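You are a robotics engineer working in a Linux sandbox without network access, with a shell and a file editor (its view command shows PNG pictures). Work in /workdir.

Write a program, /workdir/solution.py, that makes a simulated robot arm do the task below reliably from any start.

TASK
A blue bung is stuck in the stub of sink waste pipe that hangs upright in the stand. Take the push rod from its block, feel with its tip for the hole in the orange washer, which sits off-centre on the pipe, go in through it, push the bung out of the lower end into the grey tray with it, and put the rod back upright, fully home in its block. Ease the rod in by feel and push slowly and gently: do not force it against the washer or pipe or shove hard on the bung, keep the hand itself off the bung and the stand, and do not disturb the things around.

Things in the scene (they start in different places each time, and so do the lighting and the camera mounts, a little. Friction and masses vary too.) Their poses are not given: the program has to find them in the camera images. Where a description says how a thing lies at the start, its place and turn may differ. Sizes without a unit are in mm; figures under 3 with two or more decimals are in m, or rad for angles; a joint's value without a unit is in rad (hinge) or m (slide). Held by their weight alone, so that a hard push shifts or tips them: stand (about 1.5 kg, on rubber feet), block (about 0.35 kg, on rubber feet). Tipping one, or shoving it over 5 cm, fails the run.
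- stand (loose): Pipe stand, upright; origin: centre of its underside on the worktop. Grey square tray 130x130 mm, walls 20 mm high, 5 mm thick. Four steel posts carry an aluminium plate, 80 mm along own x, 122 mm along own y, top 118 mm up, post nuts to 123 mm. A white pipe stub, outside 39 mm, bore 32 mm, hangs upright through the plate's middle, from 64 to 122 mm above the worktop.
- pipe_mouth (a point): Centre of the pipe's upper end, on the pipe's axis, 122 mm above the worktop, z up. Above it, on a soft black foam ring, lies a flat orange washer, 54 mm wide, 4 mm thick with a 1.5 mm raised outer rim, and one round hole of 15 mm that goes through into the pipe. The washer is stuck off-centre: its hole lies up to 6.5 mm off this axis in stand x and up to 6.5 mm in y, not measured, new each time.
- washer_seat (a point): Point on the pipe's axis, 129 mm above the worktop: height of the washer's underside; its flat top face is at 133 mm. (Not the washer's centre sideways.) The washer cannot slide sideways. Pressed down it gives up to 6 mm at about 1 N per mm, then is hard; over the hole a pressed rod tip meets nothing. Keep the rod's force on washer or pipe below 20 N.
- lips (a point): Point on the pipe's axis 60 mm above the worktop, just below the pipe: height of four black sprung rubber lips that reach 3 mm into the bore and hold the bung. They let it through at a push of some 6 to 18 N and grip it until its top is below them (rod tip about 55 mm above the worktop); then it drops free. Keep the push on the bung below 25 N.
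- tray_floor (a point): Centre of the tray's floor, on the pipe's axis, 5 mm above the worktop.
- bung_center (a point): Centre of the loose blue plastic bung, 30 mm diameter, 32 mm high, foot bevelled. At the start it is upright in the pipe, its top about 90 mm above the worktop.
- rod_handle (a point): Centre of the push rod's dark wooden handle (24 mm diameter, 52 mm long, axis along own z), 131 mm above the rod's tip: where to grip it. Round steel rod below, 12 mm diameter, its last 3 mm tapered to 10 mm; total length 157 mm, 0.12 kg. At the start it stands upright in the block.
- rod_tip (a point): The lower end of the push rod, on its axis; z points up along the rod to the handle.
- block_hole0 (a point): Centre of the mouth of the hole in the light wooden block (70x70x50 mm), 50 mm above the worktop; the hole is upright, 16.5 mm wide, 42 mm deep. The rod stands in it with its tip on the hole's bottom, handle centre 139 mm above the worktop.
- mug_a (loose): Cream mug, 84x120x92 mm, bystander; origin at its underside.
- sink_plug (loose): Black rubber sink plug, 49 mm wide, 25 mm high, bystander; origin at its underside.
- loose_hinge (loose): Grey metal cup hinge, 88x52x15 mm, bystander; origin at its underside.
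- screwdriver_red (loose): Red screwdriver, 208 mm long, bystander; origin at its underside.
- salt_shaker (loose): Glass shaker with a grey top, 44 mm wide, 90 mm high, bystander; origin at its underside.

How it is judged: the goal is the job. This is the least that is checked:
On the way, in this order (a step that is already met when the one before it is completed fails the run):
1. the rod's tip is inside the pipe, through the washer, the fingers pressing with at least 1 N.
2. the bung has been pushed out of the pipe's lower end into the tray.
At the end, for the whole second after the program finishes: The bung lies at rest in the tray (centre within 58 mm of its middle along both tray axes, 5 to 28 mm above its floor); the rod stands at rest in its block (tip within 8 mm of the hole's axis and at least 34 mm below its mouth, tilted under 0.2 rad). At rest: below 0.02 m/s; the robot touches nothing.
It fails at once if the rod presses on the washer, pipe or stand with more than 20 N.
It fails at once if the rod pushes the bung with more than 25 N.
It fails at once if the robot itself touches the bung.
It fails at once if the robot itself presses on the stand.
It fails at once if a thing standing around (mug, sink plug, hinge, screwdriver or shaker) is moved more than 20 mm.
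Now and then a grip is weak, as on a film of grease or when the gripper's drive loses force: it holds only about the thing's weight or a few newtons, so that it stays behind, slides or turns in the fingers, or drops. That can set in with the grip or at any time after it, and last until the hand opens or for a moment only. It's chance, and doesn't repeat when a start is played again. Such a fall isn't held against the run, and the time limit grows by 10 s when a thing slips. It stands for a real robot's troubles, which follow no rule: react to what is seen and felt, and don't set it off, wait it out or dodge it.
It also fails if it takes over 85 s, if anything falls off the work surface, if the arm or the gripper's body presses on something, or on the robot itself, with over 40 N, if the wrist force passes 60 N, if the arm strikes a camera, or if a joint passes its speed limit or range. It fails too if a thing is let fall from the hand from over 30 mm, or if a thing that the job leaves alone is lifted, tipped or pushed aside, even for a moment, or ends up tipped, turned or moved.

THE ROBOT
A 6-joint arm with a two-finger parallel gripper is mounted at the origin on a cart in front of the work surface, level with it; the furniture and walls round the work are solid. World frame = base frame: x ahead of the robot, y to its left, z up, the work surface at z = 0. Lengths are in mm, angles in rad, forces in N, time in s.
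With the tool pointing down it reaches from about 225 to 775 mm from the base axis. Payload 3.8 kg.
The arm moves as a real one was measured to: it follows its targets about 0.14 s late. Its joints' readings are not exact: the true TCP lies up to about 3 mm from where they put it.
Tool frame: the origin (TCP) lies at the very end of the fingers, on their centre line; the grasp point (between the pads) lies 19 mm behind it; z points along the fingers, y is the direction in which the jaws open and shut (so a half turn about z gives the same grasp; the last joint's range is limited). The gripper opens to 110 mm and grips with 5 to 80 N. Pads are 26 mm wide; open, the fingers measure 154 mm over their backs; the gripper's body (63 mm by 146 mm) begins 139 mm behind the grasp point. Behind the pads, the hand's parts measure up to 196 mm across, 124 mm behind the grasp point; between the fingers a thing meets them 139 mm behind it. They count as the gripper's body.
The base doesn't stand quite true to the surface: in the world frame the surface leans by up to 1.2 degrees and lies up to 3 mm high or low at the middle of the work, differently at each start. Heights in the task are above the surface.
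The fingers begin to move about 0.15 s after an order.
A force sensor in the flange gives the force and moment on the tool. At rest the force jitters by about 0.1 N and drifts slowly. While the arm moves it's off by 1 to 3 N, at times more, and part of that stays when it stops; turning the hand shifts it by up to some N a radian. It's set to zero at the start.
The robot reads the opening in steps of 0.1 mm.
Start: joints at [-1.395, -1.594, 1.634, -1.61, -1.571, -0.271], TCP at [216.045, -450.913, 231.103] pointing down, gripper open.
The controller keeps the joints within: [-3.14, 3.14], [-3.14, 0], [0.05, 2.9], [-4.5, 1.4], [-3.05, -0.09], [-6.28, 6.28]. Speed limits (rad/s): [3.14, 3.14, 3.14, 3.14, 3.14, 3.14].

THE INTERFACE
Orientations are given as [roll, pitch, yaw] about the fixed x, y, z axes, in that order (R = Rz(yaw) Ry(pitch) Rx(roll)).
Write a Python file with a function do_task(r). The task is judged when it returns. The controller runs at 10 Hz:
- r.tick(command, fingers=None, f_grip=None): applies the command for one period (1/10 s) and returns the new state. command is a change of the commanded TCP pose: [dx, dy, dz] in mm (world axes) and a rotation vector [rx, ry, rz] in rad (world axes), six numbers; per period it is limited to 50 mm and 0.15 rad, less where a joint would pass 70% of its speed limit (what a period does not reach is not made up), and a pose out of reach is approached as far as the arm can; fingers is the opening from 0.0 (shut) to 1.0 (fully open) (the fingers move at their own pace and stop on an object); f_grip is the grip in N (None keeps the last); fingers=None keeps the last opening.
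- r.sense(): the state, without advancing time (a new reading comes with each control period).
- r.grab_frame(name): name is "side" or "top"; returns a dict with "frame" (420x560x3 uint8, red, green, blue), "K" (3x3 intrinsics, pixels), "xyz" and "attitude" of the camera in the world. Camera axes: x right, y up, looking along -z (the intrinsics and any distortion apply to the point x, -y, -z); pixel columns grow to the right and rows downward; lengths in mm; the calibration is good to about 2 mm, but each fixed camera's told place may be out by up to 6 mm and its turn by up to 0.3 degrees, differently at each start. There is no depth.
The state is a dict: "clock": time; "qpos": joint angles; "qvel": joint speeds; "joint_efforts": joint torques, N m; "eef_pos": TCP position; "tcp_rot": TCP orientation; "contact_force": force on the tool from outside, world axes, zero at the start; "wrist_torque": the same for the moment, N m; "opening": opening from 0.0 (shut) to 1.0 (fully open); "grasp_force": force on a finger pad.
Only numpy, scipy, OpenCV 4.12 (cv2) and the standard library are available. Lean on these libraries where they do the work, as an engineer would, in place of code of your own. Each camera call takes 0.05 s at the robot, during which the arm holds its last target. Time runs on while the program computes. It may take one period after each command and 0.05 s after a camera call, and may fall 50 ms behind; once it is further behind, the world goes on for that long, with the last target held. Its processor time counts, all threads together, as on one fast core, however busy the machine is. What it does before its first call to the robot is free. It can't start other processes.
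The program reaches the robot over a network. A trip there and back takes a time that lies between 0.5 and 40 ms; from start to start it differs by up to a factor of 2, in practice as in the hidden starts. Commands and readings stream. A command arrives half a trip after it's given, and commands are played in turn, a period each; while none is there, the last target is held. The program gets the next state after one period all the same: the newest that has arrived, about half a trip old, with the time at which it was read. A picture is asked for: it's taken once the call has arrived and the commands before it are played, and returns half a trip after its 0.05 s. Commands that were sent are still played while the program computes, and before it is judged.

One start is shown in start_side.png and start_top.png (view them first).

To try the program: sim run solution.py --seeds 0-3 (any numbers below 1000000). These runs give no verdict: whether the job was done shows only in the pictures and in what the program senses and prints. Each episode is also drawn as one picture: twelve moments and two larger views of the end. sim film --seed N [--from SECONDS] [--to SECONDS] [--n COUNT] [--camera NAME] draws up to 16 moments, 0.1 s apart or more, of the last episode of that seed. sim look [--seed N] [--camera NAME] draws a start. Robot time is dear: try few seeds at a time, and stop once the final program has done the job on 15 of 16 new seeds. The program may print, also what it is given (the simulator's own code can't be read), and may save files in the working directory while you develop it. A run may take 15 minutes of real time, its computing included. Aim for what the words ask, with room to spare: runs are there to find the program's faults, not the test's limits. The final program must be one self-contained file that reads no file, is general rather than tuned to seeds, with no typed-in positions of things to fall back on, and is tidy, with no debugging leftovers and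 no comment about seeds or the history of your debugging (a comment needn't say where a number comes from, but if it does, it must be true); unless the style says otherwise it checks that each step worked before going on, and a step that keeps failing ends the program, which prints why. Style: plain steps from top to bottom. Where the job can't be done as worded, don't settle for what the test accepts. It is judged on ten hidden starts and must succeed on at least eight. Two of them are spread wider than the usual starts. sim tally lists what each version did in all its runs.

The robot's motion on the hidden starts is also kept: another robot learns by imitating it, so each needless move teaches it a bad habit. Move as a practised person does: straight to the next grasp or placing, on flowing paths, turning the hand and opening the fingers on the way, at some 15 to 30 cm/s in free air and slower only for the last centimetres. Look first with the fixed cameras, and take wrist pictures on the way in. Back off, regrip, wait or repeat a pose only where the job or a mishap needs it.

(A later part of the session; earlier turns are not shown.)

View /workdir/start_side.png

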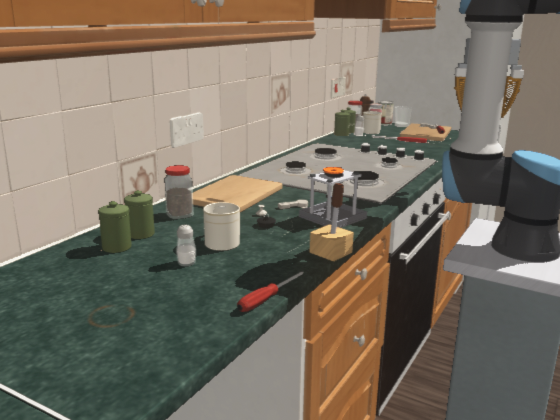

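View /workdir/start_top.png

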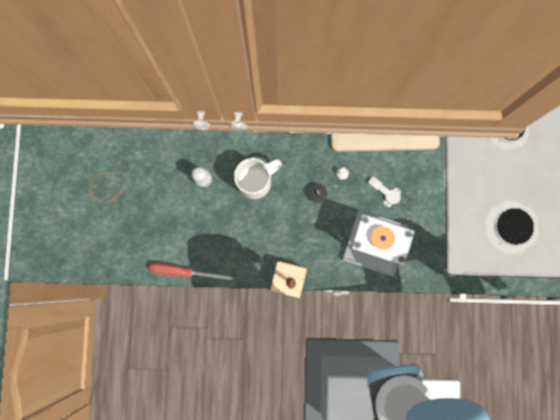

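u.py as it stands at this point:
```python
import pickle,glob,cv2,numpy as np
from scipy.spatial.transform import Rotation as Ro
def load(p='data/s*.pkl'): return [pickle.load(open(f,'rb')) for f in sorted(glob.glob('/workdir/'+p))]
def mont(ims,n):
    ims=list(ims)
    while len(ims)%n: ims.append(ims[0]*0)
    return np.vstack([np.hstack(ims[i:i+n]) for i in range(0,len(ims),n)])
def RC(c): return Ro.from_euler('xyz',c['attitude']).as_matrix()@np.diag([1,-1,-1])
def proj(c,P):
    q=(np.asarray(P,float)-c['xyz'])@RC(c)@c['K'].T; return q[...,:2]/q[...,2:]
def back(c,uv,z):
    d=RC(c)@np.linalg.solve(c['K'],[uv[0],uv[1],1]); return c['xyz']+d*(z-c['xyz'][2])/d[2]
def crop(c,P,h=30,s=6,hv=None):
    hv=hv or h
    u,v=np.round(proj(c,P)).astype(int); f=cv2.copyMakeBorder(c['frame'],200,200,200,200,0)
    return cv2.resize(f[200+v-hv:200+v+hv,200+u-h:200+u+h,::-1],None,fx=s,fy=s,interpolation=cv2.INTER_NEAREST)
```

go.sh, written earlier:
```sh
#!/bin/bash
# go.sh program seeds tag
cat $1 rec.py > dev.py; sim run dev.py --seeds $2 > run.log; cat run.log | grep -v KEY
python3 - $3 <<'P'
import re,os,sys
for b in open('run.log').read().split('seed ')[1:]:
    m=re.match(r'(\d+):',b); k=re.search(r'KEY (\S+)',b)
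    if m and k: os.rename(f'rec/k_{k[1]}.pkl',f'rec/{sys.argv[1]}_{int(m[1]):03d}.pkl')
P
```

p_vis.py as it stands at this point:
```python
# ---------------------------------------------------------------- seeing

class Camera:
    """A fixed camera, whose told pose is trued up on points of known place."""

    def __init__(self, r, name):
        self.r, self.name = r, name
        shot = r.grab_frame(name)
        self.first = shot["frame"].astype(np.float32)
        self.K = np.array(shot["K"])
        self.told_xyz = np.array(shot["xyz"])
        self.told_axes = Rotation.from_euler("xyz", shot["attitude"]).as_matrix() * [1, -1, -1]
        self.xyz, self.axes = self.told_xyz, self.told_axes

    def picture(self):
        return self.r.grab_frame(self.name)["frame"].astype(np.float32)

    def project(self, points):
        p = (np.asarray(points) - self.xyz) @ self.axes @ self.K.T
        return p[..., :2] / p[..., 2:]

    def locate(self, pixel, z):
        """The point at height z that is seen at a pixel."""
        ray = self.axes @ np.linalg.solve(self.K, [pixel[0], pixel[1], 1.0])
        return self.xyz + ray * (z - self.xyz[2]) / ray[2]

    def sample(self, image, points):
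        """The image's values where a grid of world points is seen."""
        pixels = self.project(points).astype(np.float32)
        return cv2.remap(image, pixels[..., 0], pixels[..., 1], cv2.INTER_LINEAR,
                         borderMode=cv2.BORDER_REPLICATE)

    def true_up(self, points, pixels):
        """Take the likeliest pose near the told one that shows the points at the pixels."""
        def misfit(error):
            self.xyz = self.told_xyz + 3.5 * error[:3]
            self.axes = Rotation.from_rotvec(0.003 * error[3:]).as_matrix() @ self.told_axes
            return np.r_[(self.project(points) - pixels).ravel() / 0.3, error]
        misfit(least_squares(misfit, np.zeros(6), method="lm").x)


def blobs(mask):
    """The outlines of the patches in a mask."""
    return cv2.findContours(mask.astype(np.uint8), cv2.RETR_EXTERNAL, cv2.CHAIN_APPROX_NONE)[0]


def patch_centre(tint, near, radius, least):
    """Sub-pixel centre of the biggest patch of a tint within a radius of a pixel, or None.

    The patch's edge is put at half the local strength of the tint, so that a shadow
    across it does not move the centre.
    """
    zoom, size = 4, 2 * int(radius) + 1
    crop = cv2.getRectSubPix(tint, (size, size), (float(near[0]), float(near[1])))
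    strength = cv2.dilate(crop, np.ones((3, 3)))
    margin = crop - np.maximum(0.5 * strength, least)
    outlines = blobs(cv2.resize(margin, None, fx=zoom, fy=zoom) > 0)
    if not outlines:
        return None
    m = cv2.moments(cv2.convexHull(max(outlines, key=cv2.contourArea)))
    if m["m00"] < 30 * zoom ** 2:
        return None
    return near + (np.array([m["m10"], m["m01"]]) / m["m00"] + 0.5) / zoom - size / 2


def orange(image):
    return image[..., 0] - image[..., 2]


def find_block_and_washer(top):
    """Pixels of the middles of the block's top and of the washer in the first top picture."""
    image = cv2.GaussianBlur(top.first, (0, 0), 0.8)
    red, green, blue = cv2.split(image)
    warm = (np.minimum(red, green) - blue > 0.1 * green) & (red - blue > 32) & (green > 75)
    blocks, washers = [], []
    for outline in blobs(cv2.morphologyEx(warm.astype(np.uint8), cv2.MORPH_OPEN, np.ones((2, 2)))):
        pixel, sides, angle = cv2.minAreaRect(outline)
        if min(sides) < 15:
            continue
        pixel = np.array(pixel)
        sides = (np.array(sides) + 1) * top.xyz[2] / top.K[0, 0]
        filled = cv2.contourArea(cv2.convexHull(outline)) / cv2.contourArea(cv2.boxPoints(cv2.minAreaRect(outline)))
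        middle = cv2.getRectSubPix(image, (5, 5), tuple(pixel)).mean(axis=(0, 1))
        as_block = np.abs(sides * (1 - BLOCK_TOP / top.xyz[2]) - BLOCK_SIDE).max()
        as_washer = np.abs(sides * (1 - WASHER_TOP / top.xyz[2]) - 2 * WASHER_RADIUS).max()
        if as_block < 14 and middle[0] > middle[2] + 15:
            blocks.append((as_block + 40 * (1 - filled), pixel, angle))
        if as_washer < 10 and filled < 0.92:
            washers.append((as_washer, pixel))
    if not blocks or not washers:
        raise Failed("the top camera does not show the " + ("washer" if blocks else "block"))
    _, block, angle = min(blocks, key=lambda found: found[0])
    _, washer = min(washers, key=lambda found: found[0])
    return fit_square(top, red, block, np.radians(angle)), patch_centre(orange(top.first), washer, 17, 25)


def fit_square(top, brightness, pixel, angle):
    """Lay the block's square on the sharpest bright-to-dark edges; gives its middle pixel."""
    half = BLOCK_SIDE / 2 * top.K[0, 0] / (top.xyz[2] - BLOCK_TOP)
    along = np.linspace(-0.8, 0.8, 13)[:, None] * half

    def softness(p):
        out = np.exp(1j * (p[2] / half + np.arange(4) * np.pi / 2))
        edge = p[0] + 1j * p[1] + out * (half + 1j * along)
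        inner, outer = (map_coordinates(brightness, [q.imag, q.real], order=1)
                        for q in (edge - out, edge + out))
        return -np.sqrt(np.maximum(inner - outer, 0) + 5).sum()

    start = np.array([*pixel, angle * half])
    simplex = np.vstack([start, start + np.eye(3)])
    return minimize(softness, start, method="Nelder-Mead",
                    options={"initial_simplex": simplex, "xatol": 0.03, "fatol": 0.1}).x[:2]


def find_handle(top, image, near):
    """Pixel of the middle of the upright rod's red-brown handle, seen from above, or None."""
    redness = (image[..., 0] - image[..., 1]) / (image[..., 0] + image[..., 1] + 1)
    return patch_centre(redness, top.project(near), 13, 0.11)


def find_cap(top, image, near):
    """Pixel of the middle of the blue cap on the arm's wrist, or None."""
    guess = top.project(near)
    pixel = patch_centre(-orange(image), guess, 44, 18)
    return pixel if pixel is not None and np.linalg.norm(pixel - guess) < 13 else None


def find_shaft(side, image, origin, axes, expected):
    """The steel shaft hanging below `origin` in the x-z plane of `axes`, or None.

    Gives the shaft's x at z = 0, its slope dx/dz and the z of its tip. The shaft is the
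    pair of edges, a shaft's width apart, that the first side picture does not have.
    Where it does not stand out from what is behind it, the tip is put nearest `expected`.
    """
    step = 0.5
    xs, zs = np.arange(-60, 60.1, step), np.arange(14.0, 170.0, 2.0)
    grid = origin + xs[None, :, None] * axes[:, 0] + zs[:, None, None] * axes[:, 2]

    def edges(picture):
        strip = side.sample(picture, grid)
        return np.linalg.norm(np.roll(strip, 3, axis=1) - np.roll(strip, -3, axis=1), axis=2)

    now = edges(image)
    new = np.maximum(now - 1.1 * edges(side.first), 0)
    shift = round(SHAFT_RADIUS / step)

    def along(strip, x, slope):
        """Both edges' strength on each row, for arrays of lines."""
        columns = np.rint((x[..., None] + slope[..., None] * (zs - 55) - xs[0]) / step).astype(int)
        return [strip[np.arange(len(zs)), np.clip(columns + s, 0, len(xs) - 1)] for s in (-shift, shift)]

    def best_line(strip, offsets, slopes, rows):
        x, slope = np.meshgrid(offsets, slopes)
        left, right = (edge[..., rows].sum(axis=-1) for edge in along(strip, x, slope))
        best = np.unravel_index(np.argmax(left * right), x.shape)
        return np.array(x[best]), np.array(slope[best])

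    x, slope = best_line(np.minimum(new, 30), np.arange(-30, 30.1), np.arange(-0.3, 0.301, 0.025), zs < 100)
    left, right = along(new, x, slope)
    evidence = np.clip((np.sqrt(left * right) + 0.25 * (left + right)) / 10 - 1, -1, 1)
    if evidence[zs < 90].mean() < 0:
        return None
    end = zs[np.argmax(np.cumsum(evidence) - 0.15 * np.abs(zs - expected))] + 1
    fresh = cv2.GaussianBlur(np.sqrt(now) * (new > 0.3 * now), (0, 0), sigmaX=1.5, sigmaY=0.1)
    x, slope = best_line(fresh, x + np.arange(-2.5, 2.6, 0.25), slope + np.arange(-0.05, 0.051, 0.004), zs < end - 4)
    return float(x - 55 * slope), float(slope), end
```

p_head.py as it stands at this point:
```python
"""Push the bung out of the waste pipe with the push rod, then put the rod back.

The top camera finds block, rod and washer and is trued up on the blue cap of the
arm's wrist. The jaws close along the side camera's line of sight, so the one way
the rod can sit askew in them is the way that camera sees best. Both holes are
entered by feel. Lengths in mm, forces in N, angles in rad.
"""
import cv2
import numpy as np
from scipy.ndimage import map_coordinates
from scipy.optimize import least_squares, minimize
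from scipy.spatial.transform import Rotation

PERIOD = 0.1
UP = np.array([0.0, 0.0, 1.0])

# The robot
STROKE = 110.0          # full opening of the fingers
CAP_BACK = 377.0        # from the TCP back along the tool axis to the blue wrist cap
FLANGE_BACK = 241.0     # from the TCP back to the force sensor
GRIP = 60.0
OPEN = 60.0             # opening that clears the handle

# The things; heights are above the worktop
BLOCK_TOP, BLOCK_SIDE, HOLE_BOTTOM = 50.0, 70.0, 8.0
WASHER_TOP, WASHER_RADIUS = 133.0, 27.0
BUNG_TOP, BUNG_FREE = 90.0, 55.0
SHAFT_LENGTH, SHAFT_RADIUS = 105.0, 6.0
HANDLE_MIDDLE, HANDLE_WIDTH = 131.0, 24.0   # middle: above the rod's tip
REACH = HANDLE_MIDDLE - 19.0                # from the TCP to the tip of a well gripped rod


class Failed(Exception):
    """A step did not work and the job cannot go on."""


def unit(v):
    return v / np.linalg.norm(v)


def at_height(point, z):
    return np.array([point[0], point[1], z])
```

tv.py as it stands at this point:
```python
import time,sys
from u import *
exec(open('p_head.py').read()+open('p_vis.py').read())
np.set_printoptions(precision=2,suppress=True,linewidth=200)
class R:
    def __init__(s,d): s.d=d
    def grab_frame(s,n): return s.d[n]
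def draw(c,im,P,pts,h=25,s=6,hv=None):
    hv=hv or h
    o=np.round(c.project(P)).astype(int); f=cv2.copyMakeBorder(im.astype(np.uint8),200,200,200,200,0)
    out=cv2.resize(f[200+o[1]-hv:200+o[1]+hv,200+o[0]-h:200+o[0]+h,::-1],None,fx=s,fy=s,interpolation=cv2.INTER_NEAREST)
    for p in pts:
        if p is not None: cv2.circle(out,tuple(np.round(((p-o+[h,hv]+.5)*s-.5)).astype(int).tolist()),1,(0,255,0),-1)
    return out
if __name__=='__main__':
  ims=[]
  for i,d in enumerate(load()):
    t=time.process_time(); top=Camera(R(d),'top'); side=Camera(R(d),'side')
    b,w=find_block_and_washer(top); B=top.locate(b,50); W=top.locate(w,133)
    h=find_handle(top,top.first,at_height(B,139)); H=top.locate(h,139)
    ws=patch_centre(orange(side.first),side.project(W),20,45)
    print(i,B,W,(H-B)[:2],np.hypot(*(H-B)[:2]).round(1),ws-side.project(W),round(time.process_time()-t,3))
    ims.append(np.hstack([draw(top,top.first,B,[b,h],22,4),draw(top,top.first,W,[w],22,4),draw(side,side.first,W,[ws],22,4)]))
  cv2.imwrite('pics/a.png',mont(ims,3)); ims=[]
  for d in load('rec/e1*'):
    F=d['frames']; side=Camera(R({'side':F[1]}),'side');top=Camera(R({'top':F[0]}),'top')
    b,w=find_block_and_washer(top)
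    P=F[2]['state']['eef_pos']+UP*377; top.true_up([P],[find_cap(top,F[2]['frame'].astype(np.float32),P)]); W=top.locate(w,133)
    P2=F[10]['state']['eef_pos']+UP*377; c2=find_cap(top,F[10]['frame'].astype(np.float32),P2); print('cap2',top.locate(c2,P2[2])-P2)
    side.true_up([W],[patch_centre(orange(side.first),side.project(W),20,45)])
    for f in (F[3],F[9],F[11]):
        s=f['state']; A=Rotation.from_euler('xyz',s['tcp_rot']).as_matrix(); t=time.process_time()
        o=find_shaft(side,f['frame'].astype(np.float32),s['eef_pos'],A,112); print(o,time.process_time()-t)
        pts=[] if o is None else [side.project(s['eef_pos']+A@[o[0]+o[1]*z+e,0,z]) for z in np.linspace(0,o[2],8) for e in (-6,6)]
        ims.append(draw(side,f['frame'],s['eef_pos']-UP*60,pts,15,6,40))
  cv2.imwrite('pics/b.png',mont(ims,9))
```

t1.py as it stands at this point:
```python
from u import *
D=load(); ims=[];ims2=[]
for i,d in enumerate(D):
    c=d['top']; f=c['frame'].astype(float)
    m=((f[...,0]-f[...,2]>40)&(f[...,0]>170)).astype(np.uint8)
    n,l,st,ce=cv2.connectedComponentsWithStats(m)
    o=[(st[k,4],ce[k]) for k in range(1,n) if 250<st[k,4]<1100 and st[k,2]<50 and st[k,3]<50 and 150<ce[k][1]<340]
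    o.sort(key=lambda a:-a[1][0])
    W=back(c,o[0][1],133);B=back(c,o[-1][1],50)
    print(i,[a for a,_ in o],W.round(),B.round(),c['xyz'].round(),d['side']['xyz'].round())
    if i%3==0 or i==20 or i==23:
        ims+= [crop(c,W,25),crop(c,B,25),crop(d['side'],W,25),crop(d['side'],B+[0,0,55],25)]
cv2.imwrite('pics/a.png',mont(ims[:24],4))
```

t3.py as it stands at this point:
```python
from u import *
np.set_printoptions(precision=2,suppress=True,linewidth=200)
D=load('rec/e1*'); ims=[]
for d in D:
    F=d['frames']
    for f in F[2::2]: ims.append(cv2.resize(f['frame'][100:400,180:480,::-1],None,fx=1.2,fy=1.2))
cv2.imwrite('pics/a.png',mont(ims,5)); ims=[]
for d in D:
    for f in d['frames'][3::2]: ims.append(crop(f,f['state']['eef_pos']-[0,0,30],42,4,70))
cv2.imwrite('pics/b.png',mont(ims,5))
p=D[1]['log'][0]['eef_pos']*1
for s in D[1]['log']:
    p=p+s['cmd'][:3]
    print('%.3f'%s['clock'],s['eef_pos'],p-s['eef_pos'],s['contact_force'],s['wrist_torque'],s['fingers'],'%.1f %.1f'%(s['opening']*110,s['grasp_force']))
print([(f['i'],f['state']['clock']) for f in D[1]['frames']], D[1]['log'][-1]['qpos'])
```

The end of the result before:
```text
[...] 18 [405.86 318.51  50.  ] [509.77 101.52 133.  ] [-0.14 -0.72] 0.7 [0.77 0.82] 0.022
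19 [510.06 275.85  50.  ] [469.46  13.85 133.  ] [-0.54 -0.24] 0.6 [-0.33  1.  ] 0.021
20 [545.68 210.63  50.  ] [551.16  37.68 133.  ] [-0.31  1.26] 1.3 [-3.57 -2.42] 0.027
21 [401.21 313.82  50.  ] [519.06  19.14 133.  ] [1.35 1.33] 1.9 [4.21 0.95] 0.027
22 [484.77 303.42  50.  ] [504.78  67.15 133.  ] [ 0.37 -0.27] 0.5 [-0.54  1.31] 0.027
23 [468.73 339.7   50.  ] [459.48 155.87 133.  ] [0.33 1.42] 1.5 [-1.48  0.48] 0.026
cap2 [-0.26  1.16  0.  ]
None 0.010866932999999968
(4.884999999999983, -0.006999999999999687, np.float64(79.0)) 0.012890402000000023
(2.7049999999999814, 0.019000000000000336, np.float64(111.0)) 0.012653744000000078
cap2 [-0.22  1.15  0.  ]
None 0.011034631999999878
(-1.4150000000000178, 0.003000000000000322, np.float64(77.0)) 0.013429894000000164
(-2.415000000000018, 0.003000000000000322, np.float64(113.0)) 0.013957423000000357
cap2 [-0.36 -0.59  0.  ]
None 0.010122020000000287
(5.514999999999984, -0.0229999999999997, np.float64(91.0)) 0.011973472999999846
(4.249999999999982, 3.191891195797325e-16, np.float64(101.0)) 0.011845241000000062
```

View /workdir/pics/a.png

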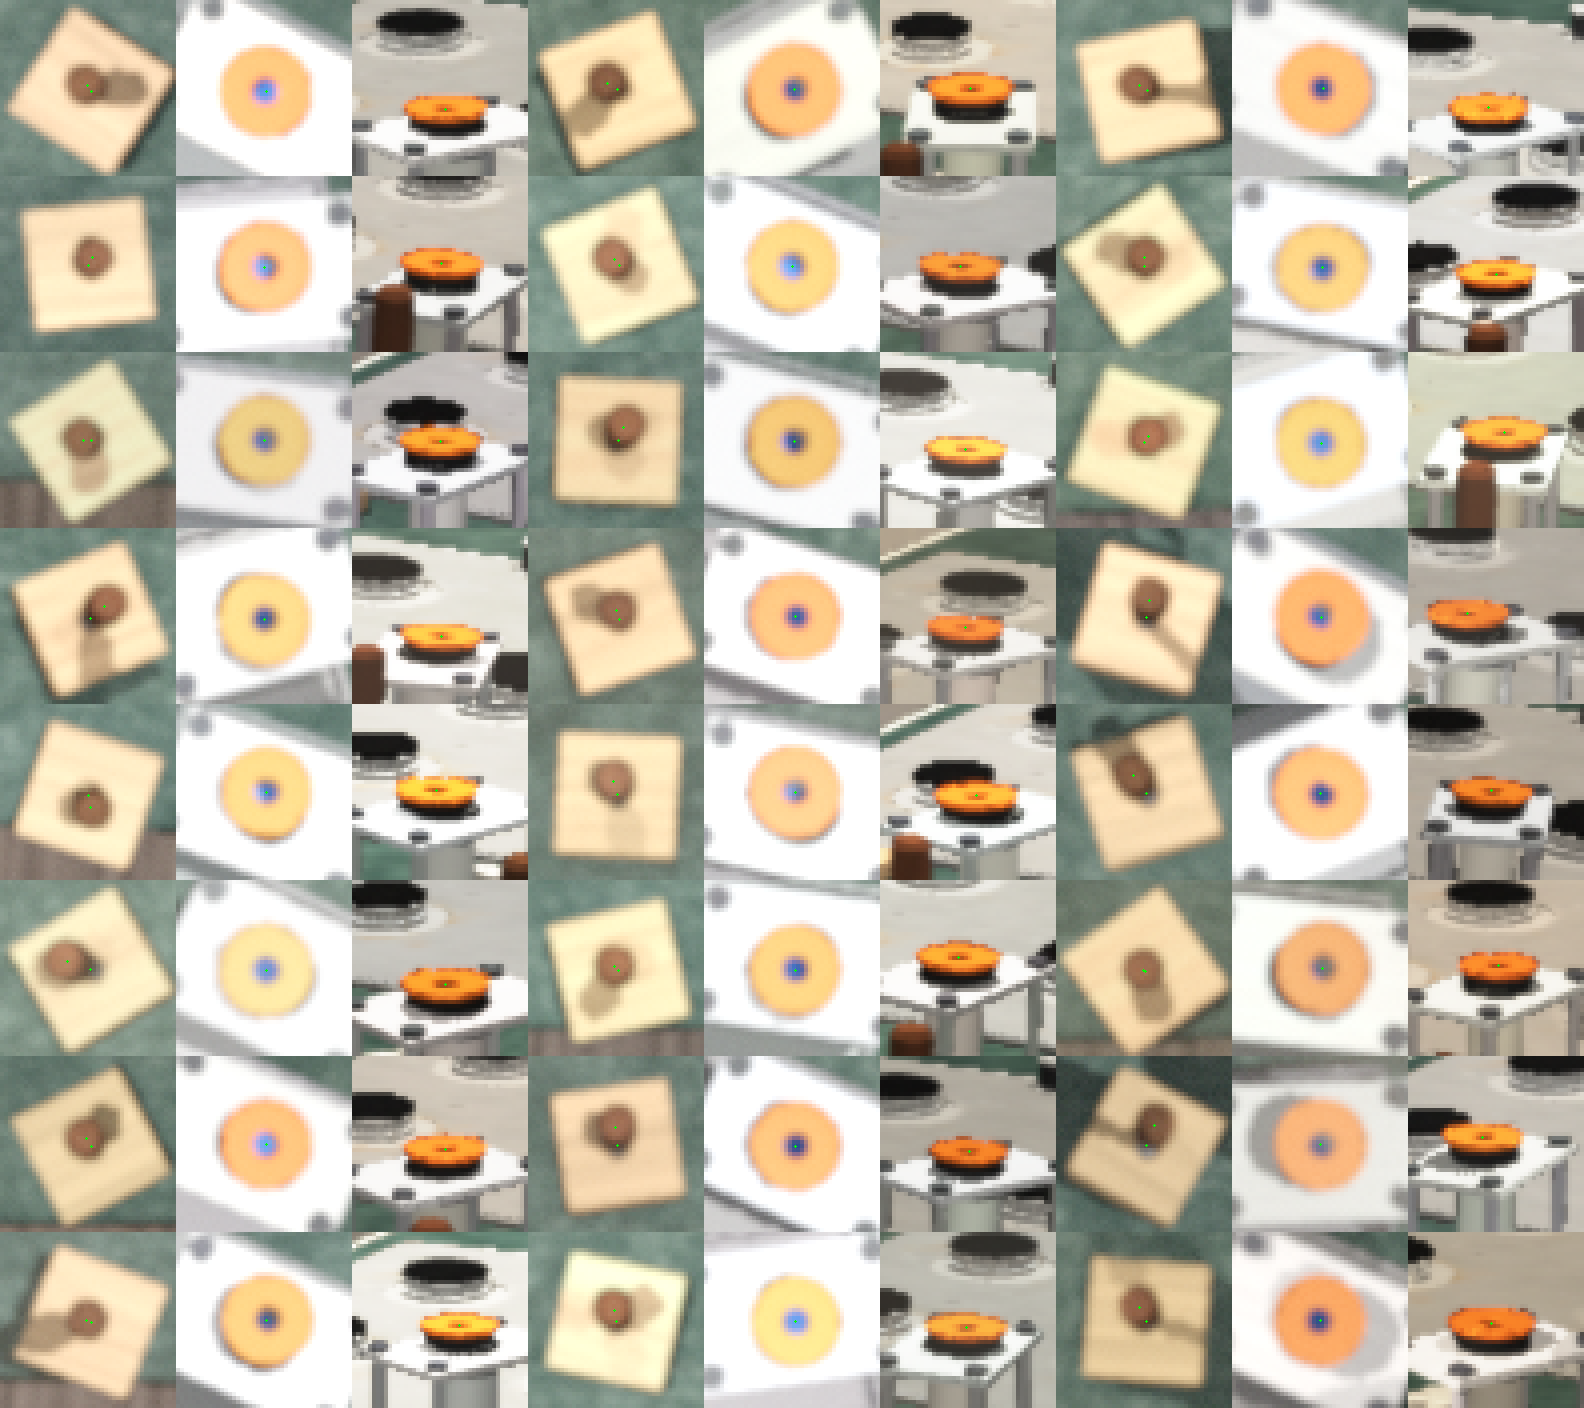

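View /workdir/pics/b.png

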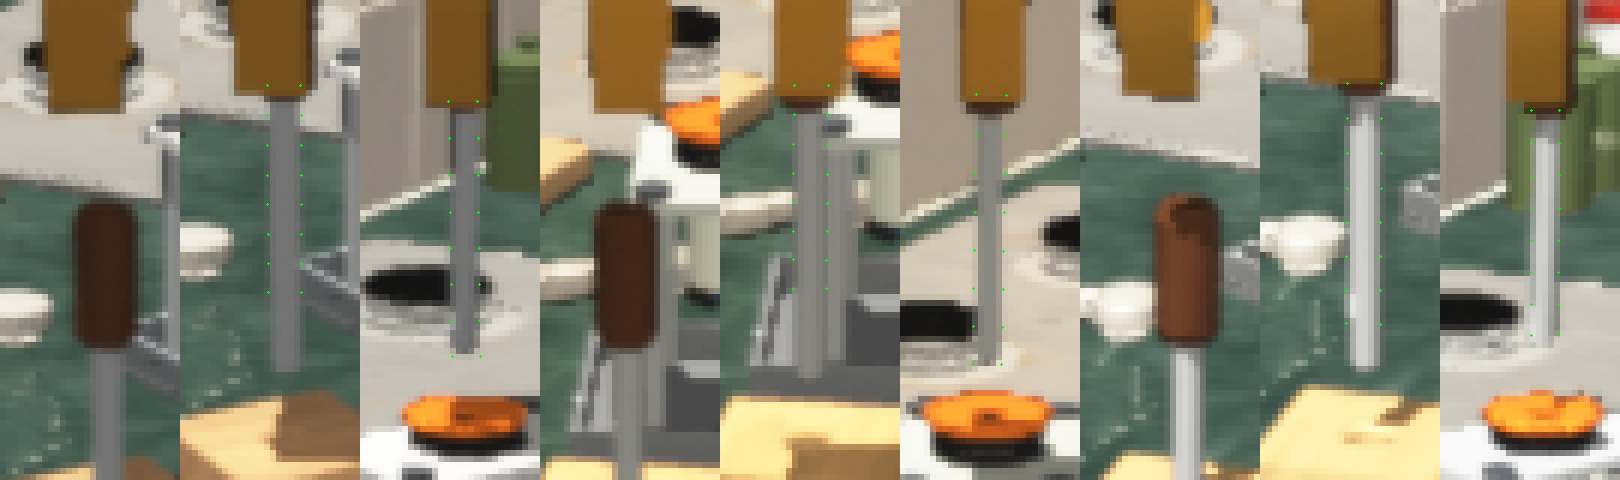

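```bash
cd /workdir; python3 - <<'E'
s=open('p_vis.py').read()
i=s.index('def find_shaft')
s=s[:i]+'''def find_shaft(side, image, origin, axes):
    """The steel shaft that hangs below `origin` in the x-z plane of `axes`, or None.

    Gives the shaft's x at z = 0, its slope dx/dz, and the z where it comes out from under
    the handle. The shaft is the pair of edges, a shaft's width apart, that is new since
    the first side picture.
    """
    step = 0.5
    xs, zs = np.arange(-60, 60.1, step), np.arange(-12.0, 150.0, 1.5)
    grid = origin + xs[None, :, None] * axes[:, 0] + zs[:, None, None] * axes[:, 2]
    strip = side.sample(image, grid)

    def edges(colours):
        return np.linalg.norm(np.roll(colours, 3, axis=1) - np.roll(colours, -3, axis=1), axis=2)

    def along(values, x, slope, aside=0.0):
        """The values on every row along lines given by their x at z = 65 and their slope."""
        columns = (x[..., None] + aside + slope[..., None] * (zs - 65) - xs[0]) / step
        return values[np.arange(len(zs)), np.clip(np.rint(columns).astype(int), 0, len(xs) - 1)]

    def best_line(values, offsets, slopes, rows):
        x, slope = np.meshgrid(offsets, slopes)
        left, right = (along(values, x, slope, aside)[..., rows].mean(axis=-1)
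                       for aside in (-SHAFT_RADIUS, SHAFT_RADIUS))
        best = np.unravel_index(np.argmax(left * right), x.shape)
        return np.array(x[best]), np.array(slope[best]), np.sqrt(left * right)[best]

    now = edges(strip)
    new = np.maximum(now - 1.1 * edges(side.sample(side.first, grid)), 0)
    x, slope, clarity = best_line(np.minimum(new, 30), np.arange(-30, 30.1),
                                  np.arange(-0.3, 0.301, 0.025), (zs > 25) & (zs < 115))
    if clarity < 7:
        return None
    colour = along(strip, x, slope)
    brown = np.clip(orange(colour) / (colour[:, 0] + colour[:, 2] + 1) / 0.2 - 1, -1, 1)
    start = zs[np.argmax(np.cumsum(brown[zs < 70]))]
    fresh = cv2.GaussianBlur(np.sqrt(now) * (new > 0.3 * now), (9, 1), 1.5)
    x, slope, _ = best_line(fresh, x + np.arange(-2.5, 2.6, 0.25), slope + np.arange(-0.05, 0.051, 0.005),
                            (zs > start + 3) & (zs < start + SHAFT_LENGTH - 8))
    return float(x - 65 * slope), float(slope), float(start)


'''
open('p_vis.py','w').write(s)
s=open('p_head.py').read()
s=s.replace("REACH = HANDLE_MIDDLE - 19.0                # from the TCP to the tip of a well gripped rod","REACH = SHAFT_LENGTH + 14.0                 # TCP to tip, with 14 mm of handle showing below the fingers").replace("OPEN = 60.0","OPEN = 64.0")
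open('p_head.py','w').write(s)
E
sed -i 's/s\[.eef_pos.\],A,112)/s["eef_pos"],A)/; s/np.linspace(0,o\[2\],8)/np.linspace(o[2],o[2]+102,8)/' tv.py; python3 tv.py | tail -12
cat > p_arm.py <<'E'
# ---------------------------------------------------------------- moving

def rounded(points, radius):
    """A dense path through the points with its corners rounded off."""
    path = [points[0]]
    t = np.linspace(0, 1, 16)[:, None]
    for a, b, c in zip(points, points[1:], points[2:]):
        entry = b + unit(a - b + 1e-9) * min(radius, np.linalg.norm(path[-1] - b))
        leave = b + unit(c - b + 1e-9) * min(radius, np.linalg.norm(c - b) * (1 if c is points[-1] else 0.5))
        path.extend((1 - t) ** 2 * entry + 2 * t * (1 - t) * b + t ** 2 * leave)
    path = np.array(path + [points[-1]])
    run = np.r_[0, np.cumsum(np.linalg.norm(np.diff(path, axis=0), axis=1))]
    even = np.linspace(0, run[-1], max(int(run[-1] / 2), 10))
    return even, np.column_stack([np.interp(even, run, axis) for axis in path.T])


def timing(run, path, first, top, last):
    """The time at each point of a path, with limits on speed and acceleration."""
    accel = 600.0
    bend = np.linalg.norm(np.gradient(np.gradient(path, run, axis=0), run, axis=0), axis=1)
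    limit = np.minimum(top ** 2, accel / (bend + 1e-9))
    limit[0], limit[-1] = min(first, top) ** 2, last ** 2
    speed = np.sqrt((limit + 2 * accel * np.abs(run[:, None] - run)).min(axis=1))
    return np.r_[0, np.cumsum(2 * np.diff(run) / (speed[1:] + speed[:-1]))]


class Arm:
    """Steers one working point of the hand: the TCP, or the tip of the rod when it is held."""

    def __init__(self, r):
        self.r = r
        self.state = r.sense()
        self.target = np.array(self.state["eef_pos"], float)       # of the working point
        self.turn = Rotation.from_euler("xyz", self.state["tcp_rot"])
        self.point = np.zeros(3)                                    # in the tool frame
        self.speed = 0.0
        self.zero = np.zeros(6)

    def work_with(self, point):
        self.target = self.target + self.turn.apply(point - self.point)
        self.point = np.array(point, float)

    def pose(self):
        """The TCP's place and the tool's axes as last read."""
        self.state = self.r.sense()
        return np.array(self.state["eef_pos"]), Rotation.from_euler("xyz", self.state["tcp_rot"]).as_matrix()

    def place(self):
        """Where the working point is."""
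        tcp, axes = self.pose()
        return tcp + axes @ self.point

    def opening(self):
        return self.state["opening"] * STROKE

    def step(self, target, turn=None, opening=None):
        """One control period."""
        turn = self.turn if turn is None else turn
        shift = (target - turn.apply(self.point)) - (self.target - self.turn.apply(self.point))
        fingers = None if opening is None else opening / STROKE
        self.state = self.r.tick([*shift, *(turn * self.turn.inv()).as_rotvec()], fingers, GRIP)
        self.speed = np.linalg.norm(target - self.target) / PERIOD
        self.target, self.turn = np.array(target), turn

    def wait(self, periods, opening=None):
        for _ in range(periods):
            self.step(self.target, opening=opening)

    def glide(self, points, speed=260.0, end_speed=0.0, radius=40.0, turn=None, opening=None):
        """Follow a smooth path through the points, turning the hand on the way."""
        run, path = rounded([self.target] + [np.array(p, float) for p in points], radius)
        start = self.turn
        swing = np.zeros(3) if turn is None else (turn * start.inv()).as_rotvec()
        times = timing(run, path, self.speed, speed, end_speed)
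        count = int(np.ceil(max(times[-1], 1.5 * np.linalg.norm(swing)) / PERIOD))
        for share in np.arange(1, count + 1) / count:
            target = np.array([np.interp(share * times[-1], times, axis) for axis in path.T])
            eased = share * share * (3 - 2 * share)
            self.step(target, Rotation.from_rotvec(eased * swing) * start, opening)
        self.speed = end_speed

    def wrench(self):
        return np.r_[self.state["contact_force"], self.state["wrist_torque"]]

    def tare(self, periods=3):
        readings = []
        for _ in range(periods):
            self.wait(1)
            readings.append(self.wrench())
        self.zero = np.mean(readings[1:], axis=0)

    def force(self):
        """The force on the rod's tip. Its sideways part comes from the moment, which is steadier."""
        _, _, fz, mx, my, _ = self.wrench() - self.zero
        x, y, z = self.turn.apply(self.point + FLANGE_BACK * UP) / 1000
        return np.array([(my + x * fz) / z, (y * fz - mx) / z, fz])


E
cat > p_v1.py <<'E'
def yield_to(force, free):
    side = at_height(force, 0)
    size = np.linalg.norm(side)
    return side / max(size, 1e-6) * min(0.08 * max(size - free, 0), 0.6)

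def feel_in(arm, top, depth, gain, along, across):
    angle, offset = 0.0, np.zeros(3)
    for k in range(200):
        f = arm.force()
        if arm.place()[2] < top - depth and f[2] < 1.5:
            return True
        move = yield_to(f, 2.5 if f[2] > 1.5 else 0.4)
        if f[2] > 1.5:
            angle += 0.8 / np.hypot(0.55 * angle, 1.2)
            new = angle / (2 * np.pi) * (4.0 * np.sin(angle) * along + 2.8 * np.cos(angle) * across)
            move += new - offset
            offset = new
        move[2] = np.clip(gain * (f[2] - 3.5), -1.2, 1.0) if f[2] > 1.5 else -1.2
        arm.step(arm.target + move)
    raise Failed("no hole")

def do_task(r):
    np.set_printoptions(precision=2, suppress=True)
    top, side, arm = Camera(r, "top"), Camera(r, "side"), Arm(r)
    bp, wp = find_block_and_washer(top)
    block, washer = top.locate(bp, BLOCK_TOP), top.locate(wp, WASHER_TOP)
    hp = find_handle(top, top.first, at_height(block, 139))
    along = unit(at_height((block + washer) / 2 - side.xyz, 0)); across = np.cross(along, -UP)
    across = np.cross(-along, -UP)
    down = Rotation.from_matrix(np.column_stack([across, -along, -UP]))
    handle = top.locate(hp, 139)
    arm.glide([at_height(handle, 220), at_height(handle, 160)], end_speed=50, turn=down, opening=OPEN)
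    im = top.picture(); tcp, axes = arm.pose(); cap = tcp - CAP_BACK * axes[:, 2]
    top.true_up([cap], [find_cap(top, im, cap)])
    b0 = block
    block, washer, handle = top.locate(bp, BLOCK_TOP), top.locate(wp, WASHER_TOP), top.locate(hp, 139)
    side.true_up([washer], [patch_centre(orange(side.first), side.project(washer), 20, 45)])
    print("block", block, "corr", block - b0, "washer", washer)
    grasp = at_height(block + across * (across @ (handle - block)), HOLE_BOTTOM + REACH)
    arm.glide([grasp + 10 * UP, grasp], speed=70)
    arm.wait(2, 30); arm.wait(4, 0)
    arm.work_with([0, 0, REACH])
    def measure():
        im = side.picture(); tcp, axes = arm.pose(); o = find_shaft(side, im, tcp, axes)
        print("%.1f shaft" % arm.state["clock"], np.array(o), "open %.1f" % arm.opening())
        if o is None: raise Failed("lost")
        arm.work_with(np.array([o[0] + o[1] * REACH, 0, REACH]))
        return down * Rotation.from_rotvec([0, -o[1] if abs(o[1]) > 0.02 else 0, 0])
    arm.glide([at_height(arm.target, 135)], speed=180, end_speed=100)
    turn = measure()
    arm.glide([at_height(arm.target, 165), at_height(washer, 165), at_height(washer, 147)], radius=30, turn=turn)
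    arm.wait(1)
    turn = measure()
    arm.glide([at_height(washer + MISS * along, 141)], turn=turn)
    arm.tare()
    t = arm.state["clock"]
    feel_in(arm, WASHER_TOP, 14, 0.25, along, across)
    print("in %.1f-%.1f" % (t, arm.state["clock"]), "along %.1f across %.1f" % ((arm.target - washer) @ along, (arm.target - washer) @ across))
    while arm.target[2] > 47:
        f = arm.force()
        move = yield_to(f, 0.5)
        move[2] = -(2.5 if arm.target[2] > 100 else 1.2) * np.clip((22 - f[2]) / 6, -1, 1)
        arm.step(arm.target + move)
        if arm.state["clock"] > 45: raise Failed("stuck")
    measure()
    arm.work_with([arm.point[0], 0, REACH])
    arm.glide([at_height(arm.target, 140)], speed=90, end_speed=90)
    arm.glide([at_height(arm.target, 165), at_height(block, 165), at_height(block, 66)], radius=45)
    arm.wait(1)
    turn = measure()
    arm.glide([at_height(block, 60)], turn=turn)
    arm.tare()
    t = arm.state["clock"]
    feel_in(arm, BLOCK_TOP, 10, 0.08, along, across)
    print("in %.1f-%.1f" % (t, arm.state["clock"]), "along %.1f across %.1f" % ((arm.target - block) @ along, (arm.target - block) @ across))
    while arm.force()[2] < 2.5 and arm.target[2] > 0:
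        move = yield_to(arm.force(), 0.4); move[2] = -(3 if arm.target[2] > 15 else 0.8)
        arm.step(arm.target + move)
    print("seated", arm.place())
    arm.wait(3, OPEN)
    arm.glide([arm.target + 80 * UP])
    arm.wait(2); side.picture()
MISS = 0
E
cat p_head.py p_vis.py p_arm.py p_v1.py > v1.py; ./go.sh v1.py 0-3 v1
```

```text
cap2 [-0.26  1.16  0.  ]
None 0.014553945999999929
(4.899999999999985, -0.009999999999999773, 4.5) 0.016032888999999884
(2.124999999999985, 0.02500000000000023, 3.0) 0.01344887299999975
cap2 [-0.22  1.15  0.  ]
None 0.013803026000000163
(-2.7000000000000175, 0.03000000000000027, 7.5) 0.01417667800000011
(-2.2500000000000164, 2.498001805406602e-16, 6.0) 0.013376649000000018
cap2 [-0.36 -0.59  0.  ]
None 0.01201067099999964
(5.44999999999999, -0.029999999999999846, 3.0) 0.016103623000000233
(4.424999999999979, 0.005000000000000317, 1.5) 0.01416567000000013
seed 0: stopped at 15.71 s: the program stopped with an error, or used up its computing time (15.71 s)
  peaks (forces smoothed over 0.04 s; joint_speed as a share of its limit): {'wrist_N': 4.15, 'joint_speed': 0.27}
  printed:
    Traceback (most recent call last):
      File "/workdir/dev.py", line 408, in do_task
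        try: _do(w)
             ~~~^^^
      File "/workdir/dev.py", line 376, in do_task
        measure()
        ~~~~~~~^^
      File "/workdir/dev.py", line 357, in measure
        if o is None: raise Failed("lost")
                      ^^^^^^^^^^^^^^^^^^^^
    program.Failed: lost
    block [418.64 332.9   50.  ] corr [-4.18 -0.84  0.  ] washer [467.91  64.83 133.  ]
    6.1 shaft [ 0.82 -0.   18.  ] open 20.6
    8.0 shaft [ 0.4  -0.01  9.  ] open 20.6
    in 8.6-10.6 along 0.0 across 0.0
    15.7 shaft None open 20.6
seed 1: ran (25.82 s)
  peaks (forces smoothed over 0.04 s; joint_speed as a share of its limit): {'wrist_N': 11.66, 'joint_speed': 0.26}
  printed:
    block [444.82 355.09  50.  ] corr [ 4.9  -6.88  0.  ] washer [509.79 152.59 133.  ]
    6.3 shaft [ 1.1   0.01 21.  ] open 20.6
    7.9 shaft [-1.05  0.02 12.  ] open 20.6
    in 8.5-10.5 along 0.1 across -0.0
    15.6 shaft [-5.75 -0.35 45.  ] open 20.6
    18.7 shaft [ 0.82 -0.   13.5 ] open 20.6
    in 19.6-21.4 along 0.0 across 0.0
    seated [445.13 355.24   7.78]
seed 2: stopped at 16.11 s: the program stopped with an error, or used up its computing time (16.11 s)
  peaks (forces smoothed over 0.04 s; joint_speed as a share of its limit): {'wrist_N': 6.08, 'joint_speed': 0.27}
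  printed:
    Traceback (most recent call last):
      File "/workdir/dev.py", line 408, in do_task
        try: _do(w)
             ~~~^^^
      File "/workdir/dev.py", line 376, in do_task
        measure()
        ~~~~~~~^^
      File "/workdir/dev.py", line 357, in measure
        if o is None: raise Failed("lost")
                      ^^^^^^^^^^^^^^^^^^^^
    program.Failed: lost
    block [414.74 349.54  50.  ] corr [-4.61 -2.19  0.  ] washer [481.55  -3.51 133.  ]
    6.2 shaft [ 0.4  -0.01 18.  ] open 20.6
    8.4 shaft [-0.08  0.01  7.5 ] open 20.6
    in 9.0-11.0 along 0.0 across 0.0
    16.1 shaft None open 20.6
seed 3: ran (25.02 s)
  peaks (forces smoothed over 0.04 s; joint_speed as a share of its limit): {'wrist_N': 12.96, 'joint_speed': 0.25}
  printed:
    block [424.58 236.87  50.  ] corr [-0.04  3.41  0.  ] washer [473.69  77.46 133.  ]
    5.8 shaft [-0.93 -0.   22.5 ] open 20.4
    7.3 shaft [-0.38 -0.02 12.  ] open 20.4
    in 7.9-9.9 along 0.0 across 0.0
    15.0 shaft [-18.25  -0.15 -12.  ] open 20.4
    18.0 shaft [-0.6  -0.01 13.5 ] open 20.4
    in 18.8-20.6 along 0.0 across 0.0
    seated [424.92 236.97   7.75]
seed 0 drawn, picture: /workdir/pics/film_33_0.png
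seed 1 drawn, picture: /workdir/pics/film_33_1.png
seed 2 drawn, picture: /workdir/pics/film_33_2.png
seed 3 drawn, picture: /workdir/pics/film_33_3.png
4 run
```

```bash
cd /workdir; python3 -c "import matplotlib; print(matplotlib.__version__)"; cat > pl.py <<'E'
import sys
from u import *
# plot: fz (white), Fx,Fy from torque (red, green), TCP z (cyan), opening (yellow), grasp force (magenta)
def plot(d,name,t0=5,t1=None):
    L=d['log']; t=np.array([s['clock'] for s in L]); t1=t1 or t[-1]; W,H=1600,330
    im=np.zeros((H,W,3),np.uint8); X=lambda t:((t-t0)/(t1-t0)*W)
    i0=np.searchsorted(t,5); F=np.array([s['contact_force'] for s in L]); M=np.array([s['wrist_torque'] for s in L])
    F-=F[i0-3:i0].mean(0); M-=M[i0-3:i0].mean(0)
    for k in range(-4,22,2): cv2.line(im,(0,270-12*k),(W,270-12*k),(45,45,45) if k else (110,110,110)); cv2.putText(im,str(k),(0,270-12*k),0,.3,(200,200,200))
    for k in range(int(t0),int(t1)+1): cv2.line(im,(int(X(k)),0),(int(X(k)),H),(45,45,45)); cv2.putText(im,str(k),(int(X(k)),H-3),0,.4,(200,200,200))
    def ln(y,c): cv2.polylines(im,[np.c_[X(t),270-12*y].astype(np.int32)],False,c,1,cv2.LINE_AA)
    ln(F[:,2],(255,255,255)); ln(-M[:,1]/.35,(60,60,255)); ln(M[:,0]/.35,(0,255,0))
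    ln(np.array([s['eef_pos'][2]-119 for s in L])/10,(255,255,0)); ln(np.array([s['opening']*11 for s in L]),(0,255,255)); ln(np.array([s['grasp_force']/3 for s in L]),(255,0,255))
    cv2.putText(im,name,(30,20),0,.6,(255,255,255)); return im
if __name__=='__main__':
    cv2.imwrite('pics/a.png',np.vstack([plot(pickle.load(open(f,'rb')),f,4) for f in sys.argv[1:]]))
    ims=[]
    for f in sys.argv[1:]:
        d=pickle.load(open(f,'rb')); row=[crop(c,c['state']['eef_pos']-[0,0,70],35,3,55) for c in d['frames'][2:] if c['name']=='side'][:8]
        ims+=row+[row[0]*0]*(8-len(row))
    cv2.imwrite('pics/b.png',mont(ims,8))
E
python3 pl.py rec/v1_*
```

View /workdir/pics/a.png

View /workdir/pics/b.png

```text
Traceback (most recent call last):
  File "<string>", line 1, in <module>
    import matplotlib; print(matplotlib.__version__)
    ^^^^^^^^^^^^^^^^^
ModuleNotFoundError: No module named 'matplotlib'
```

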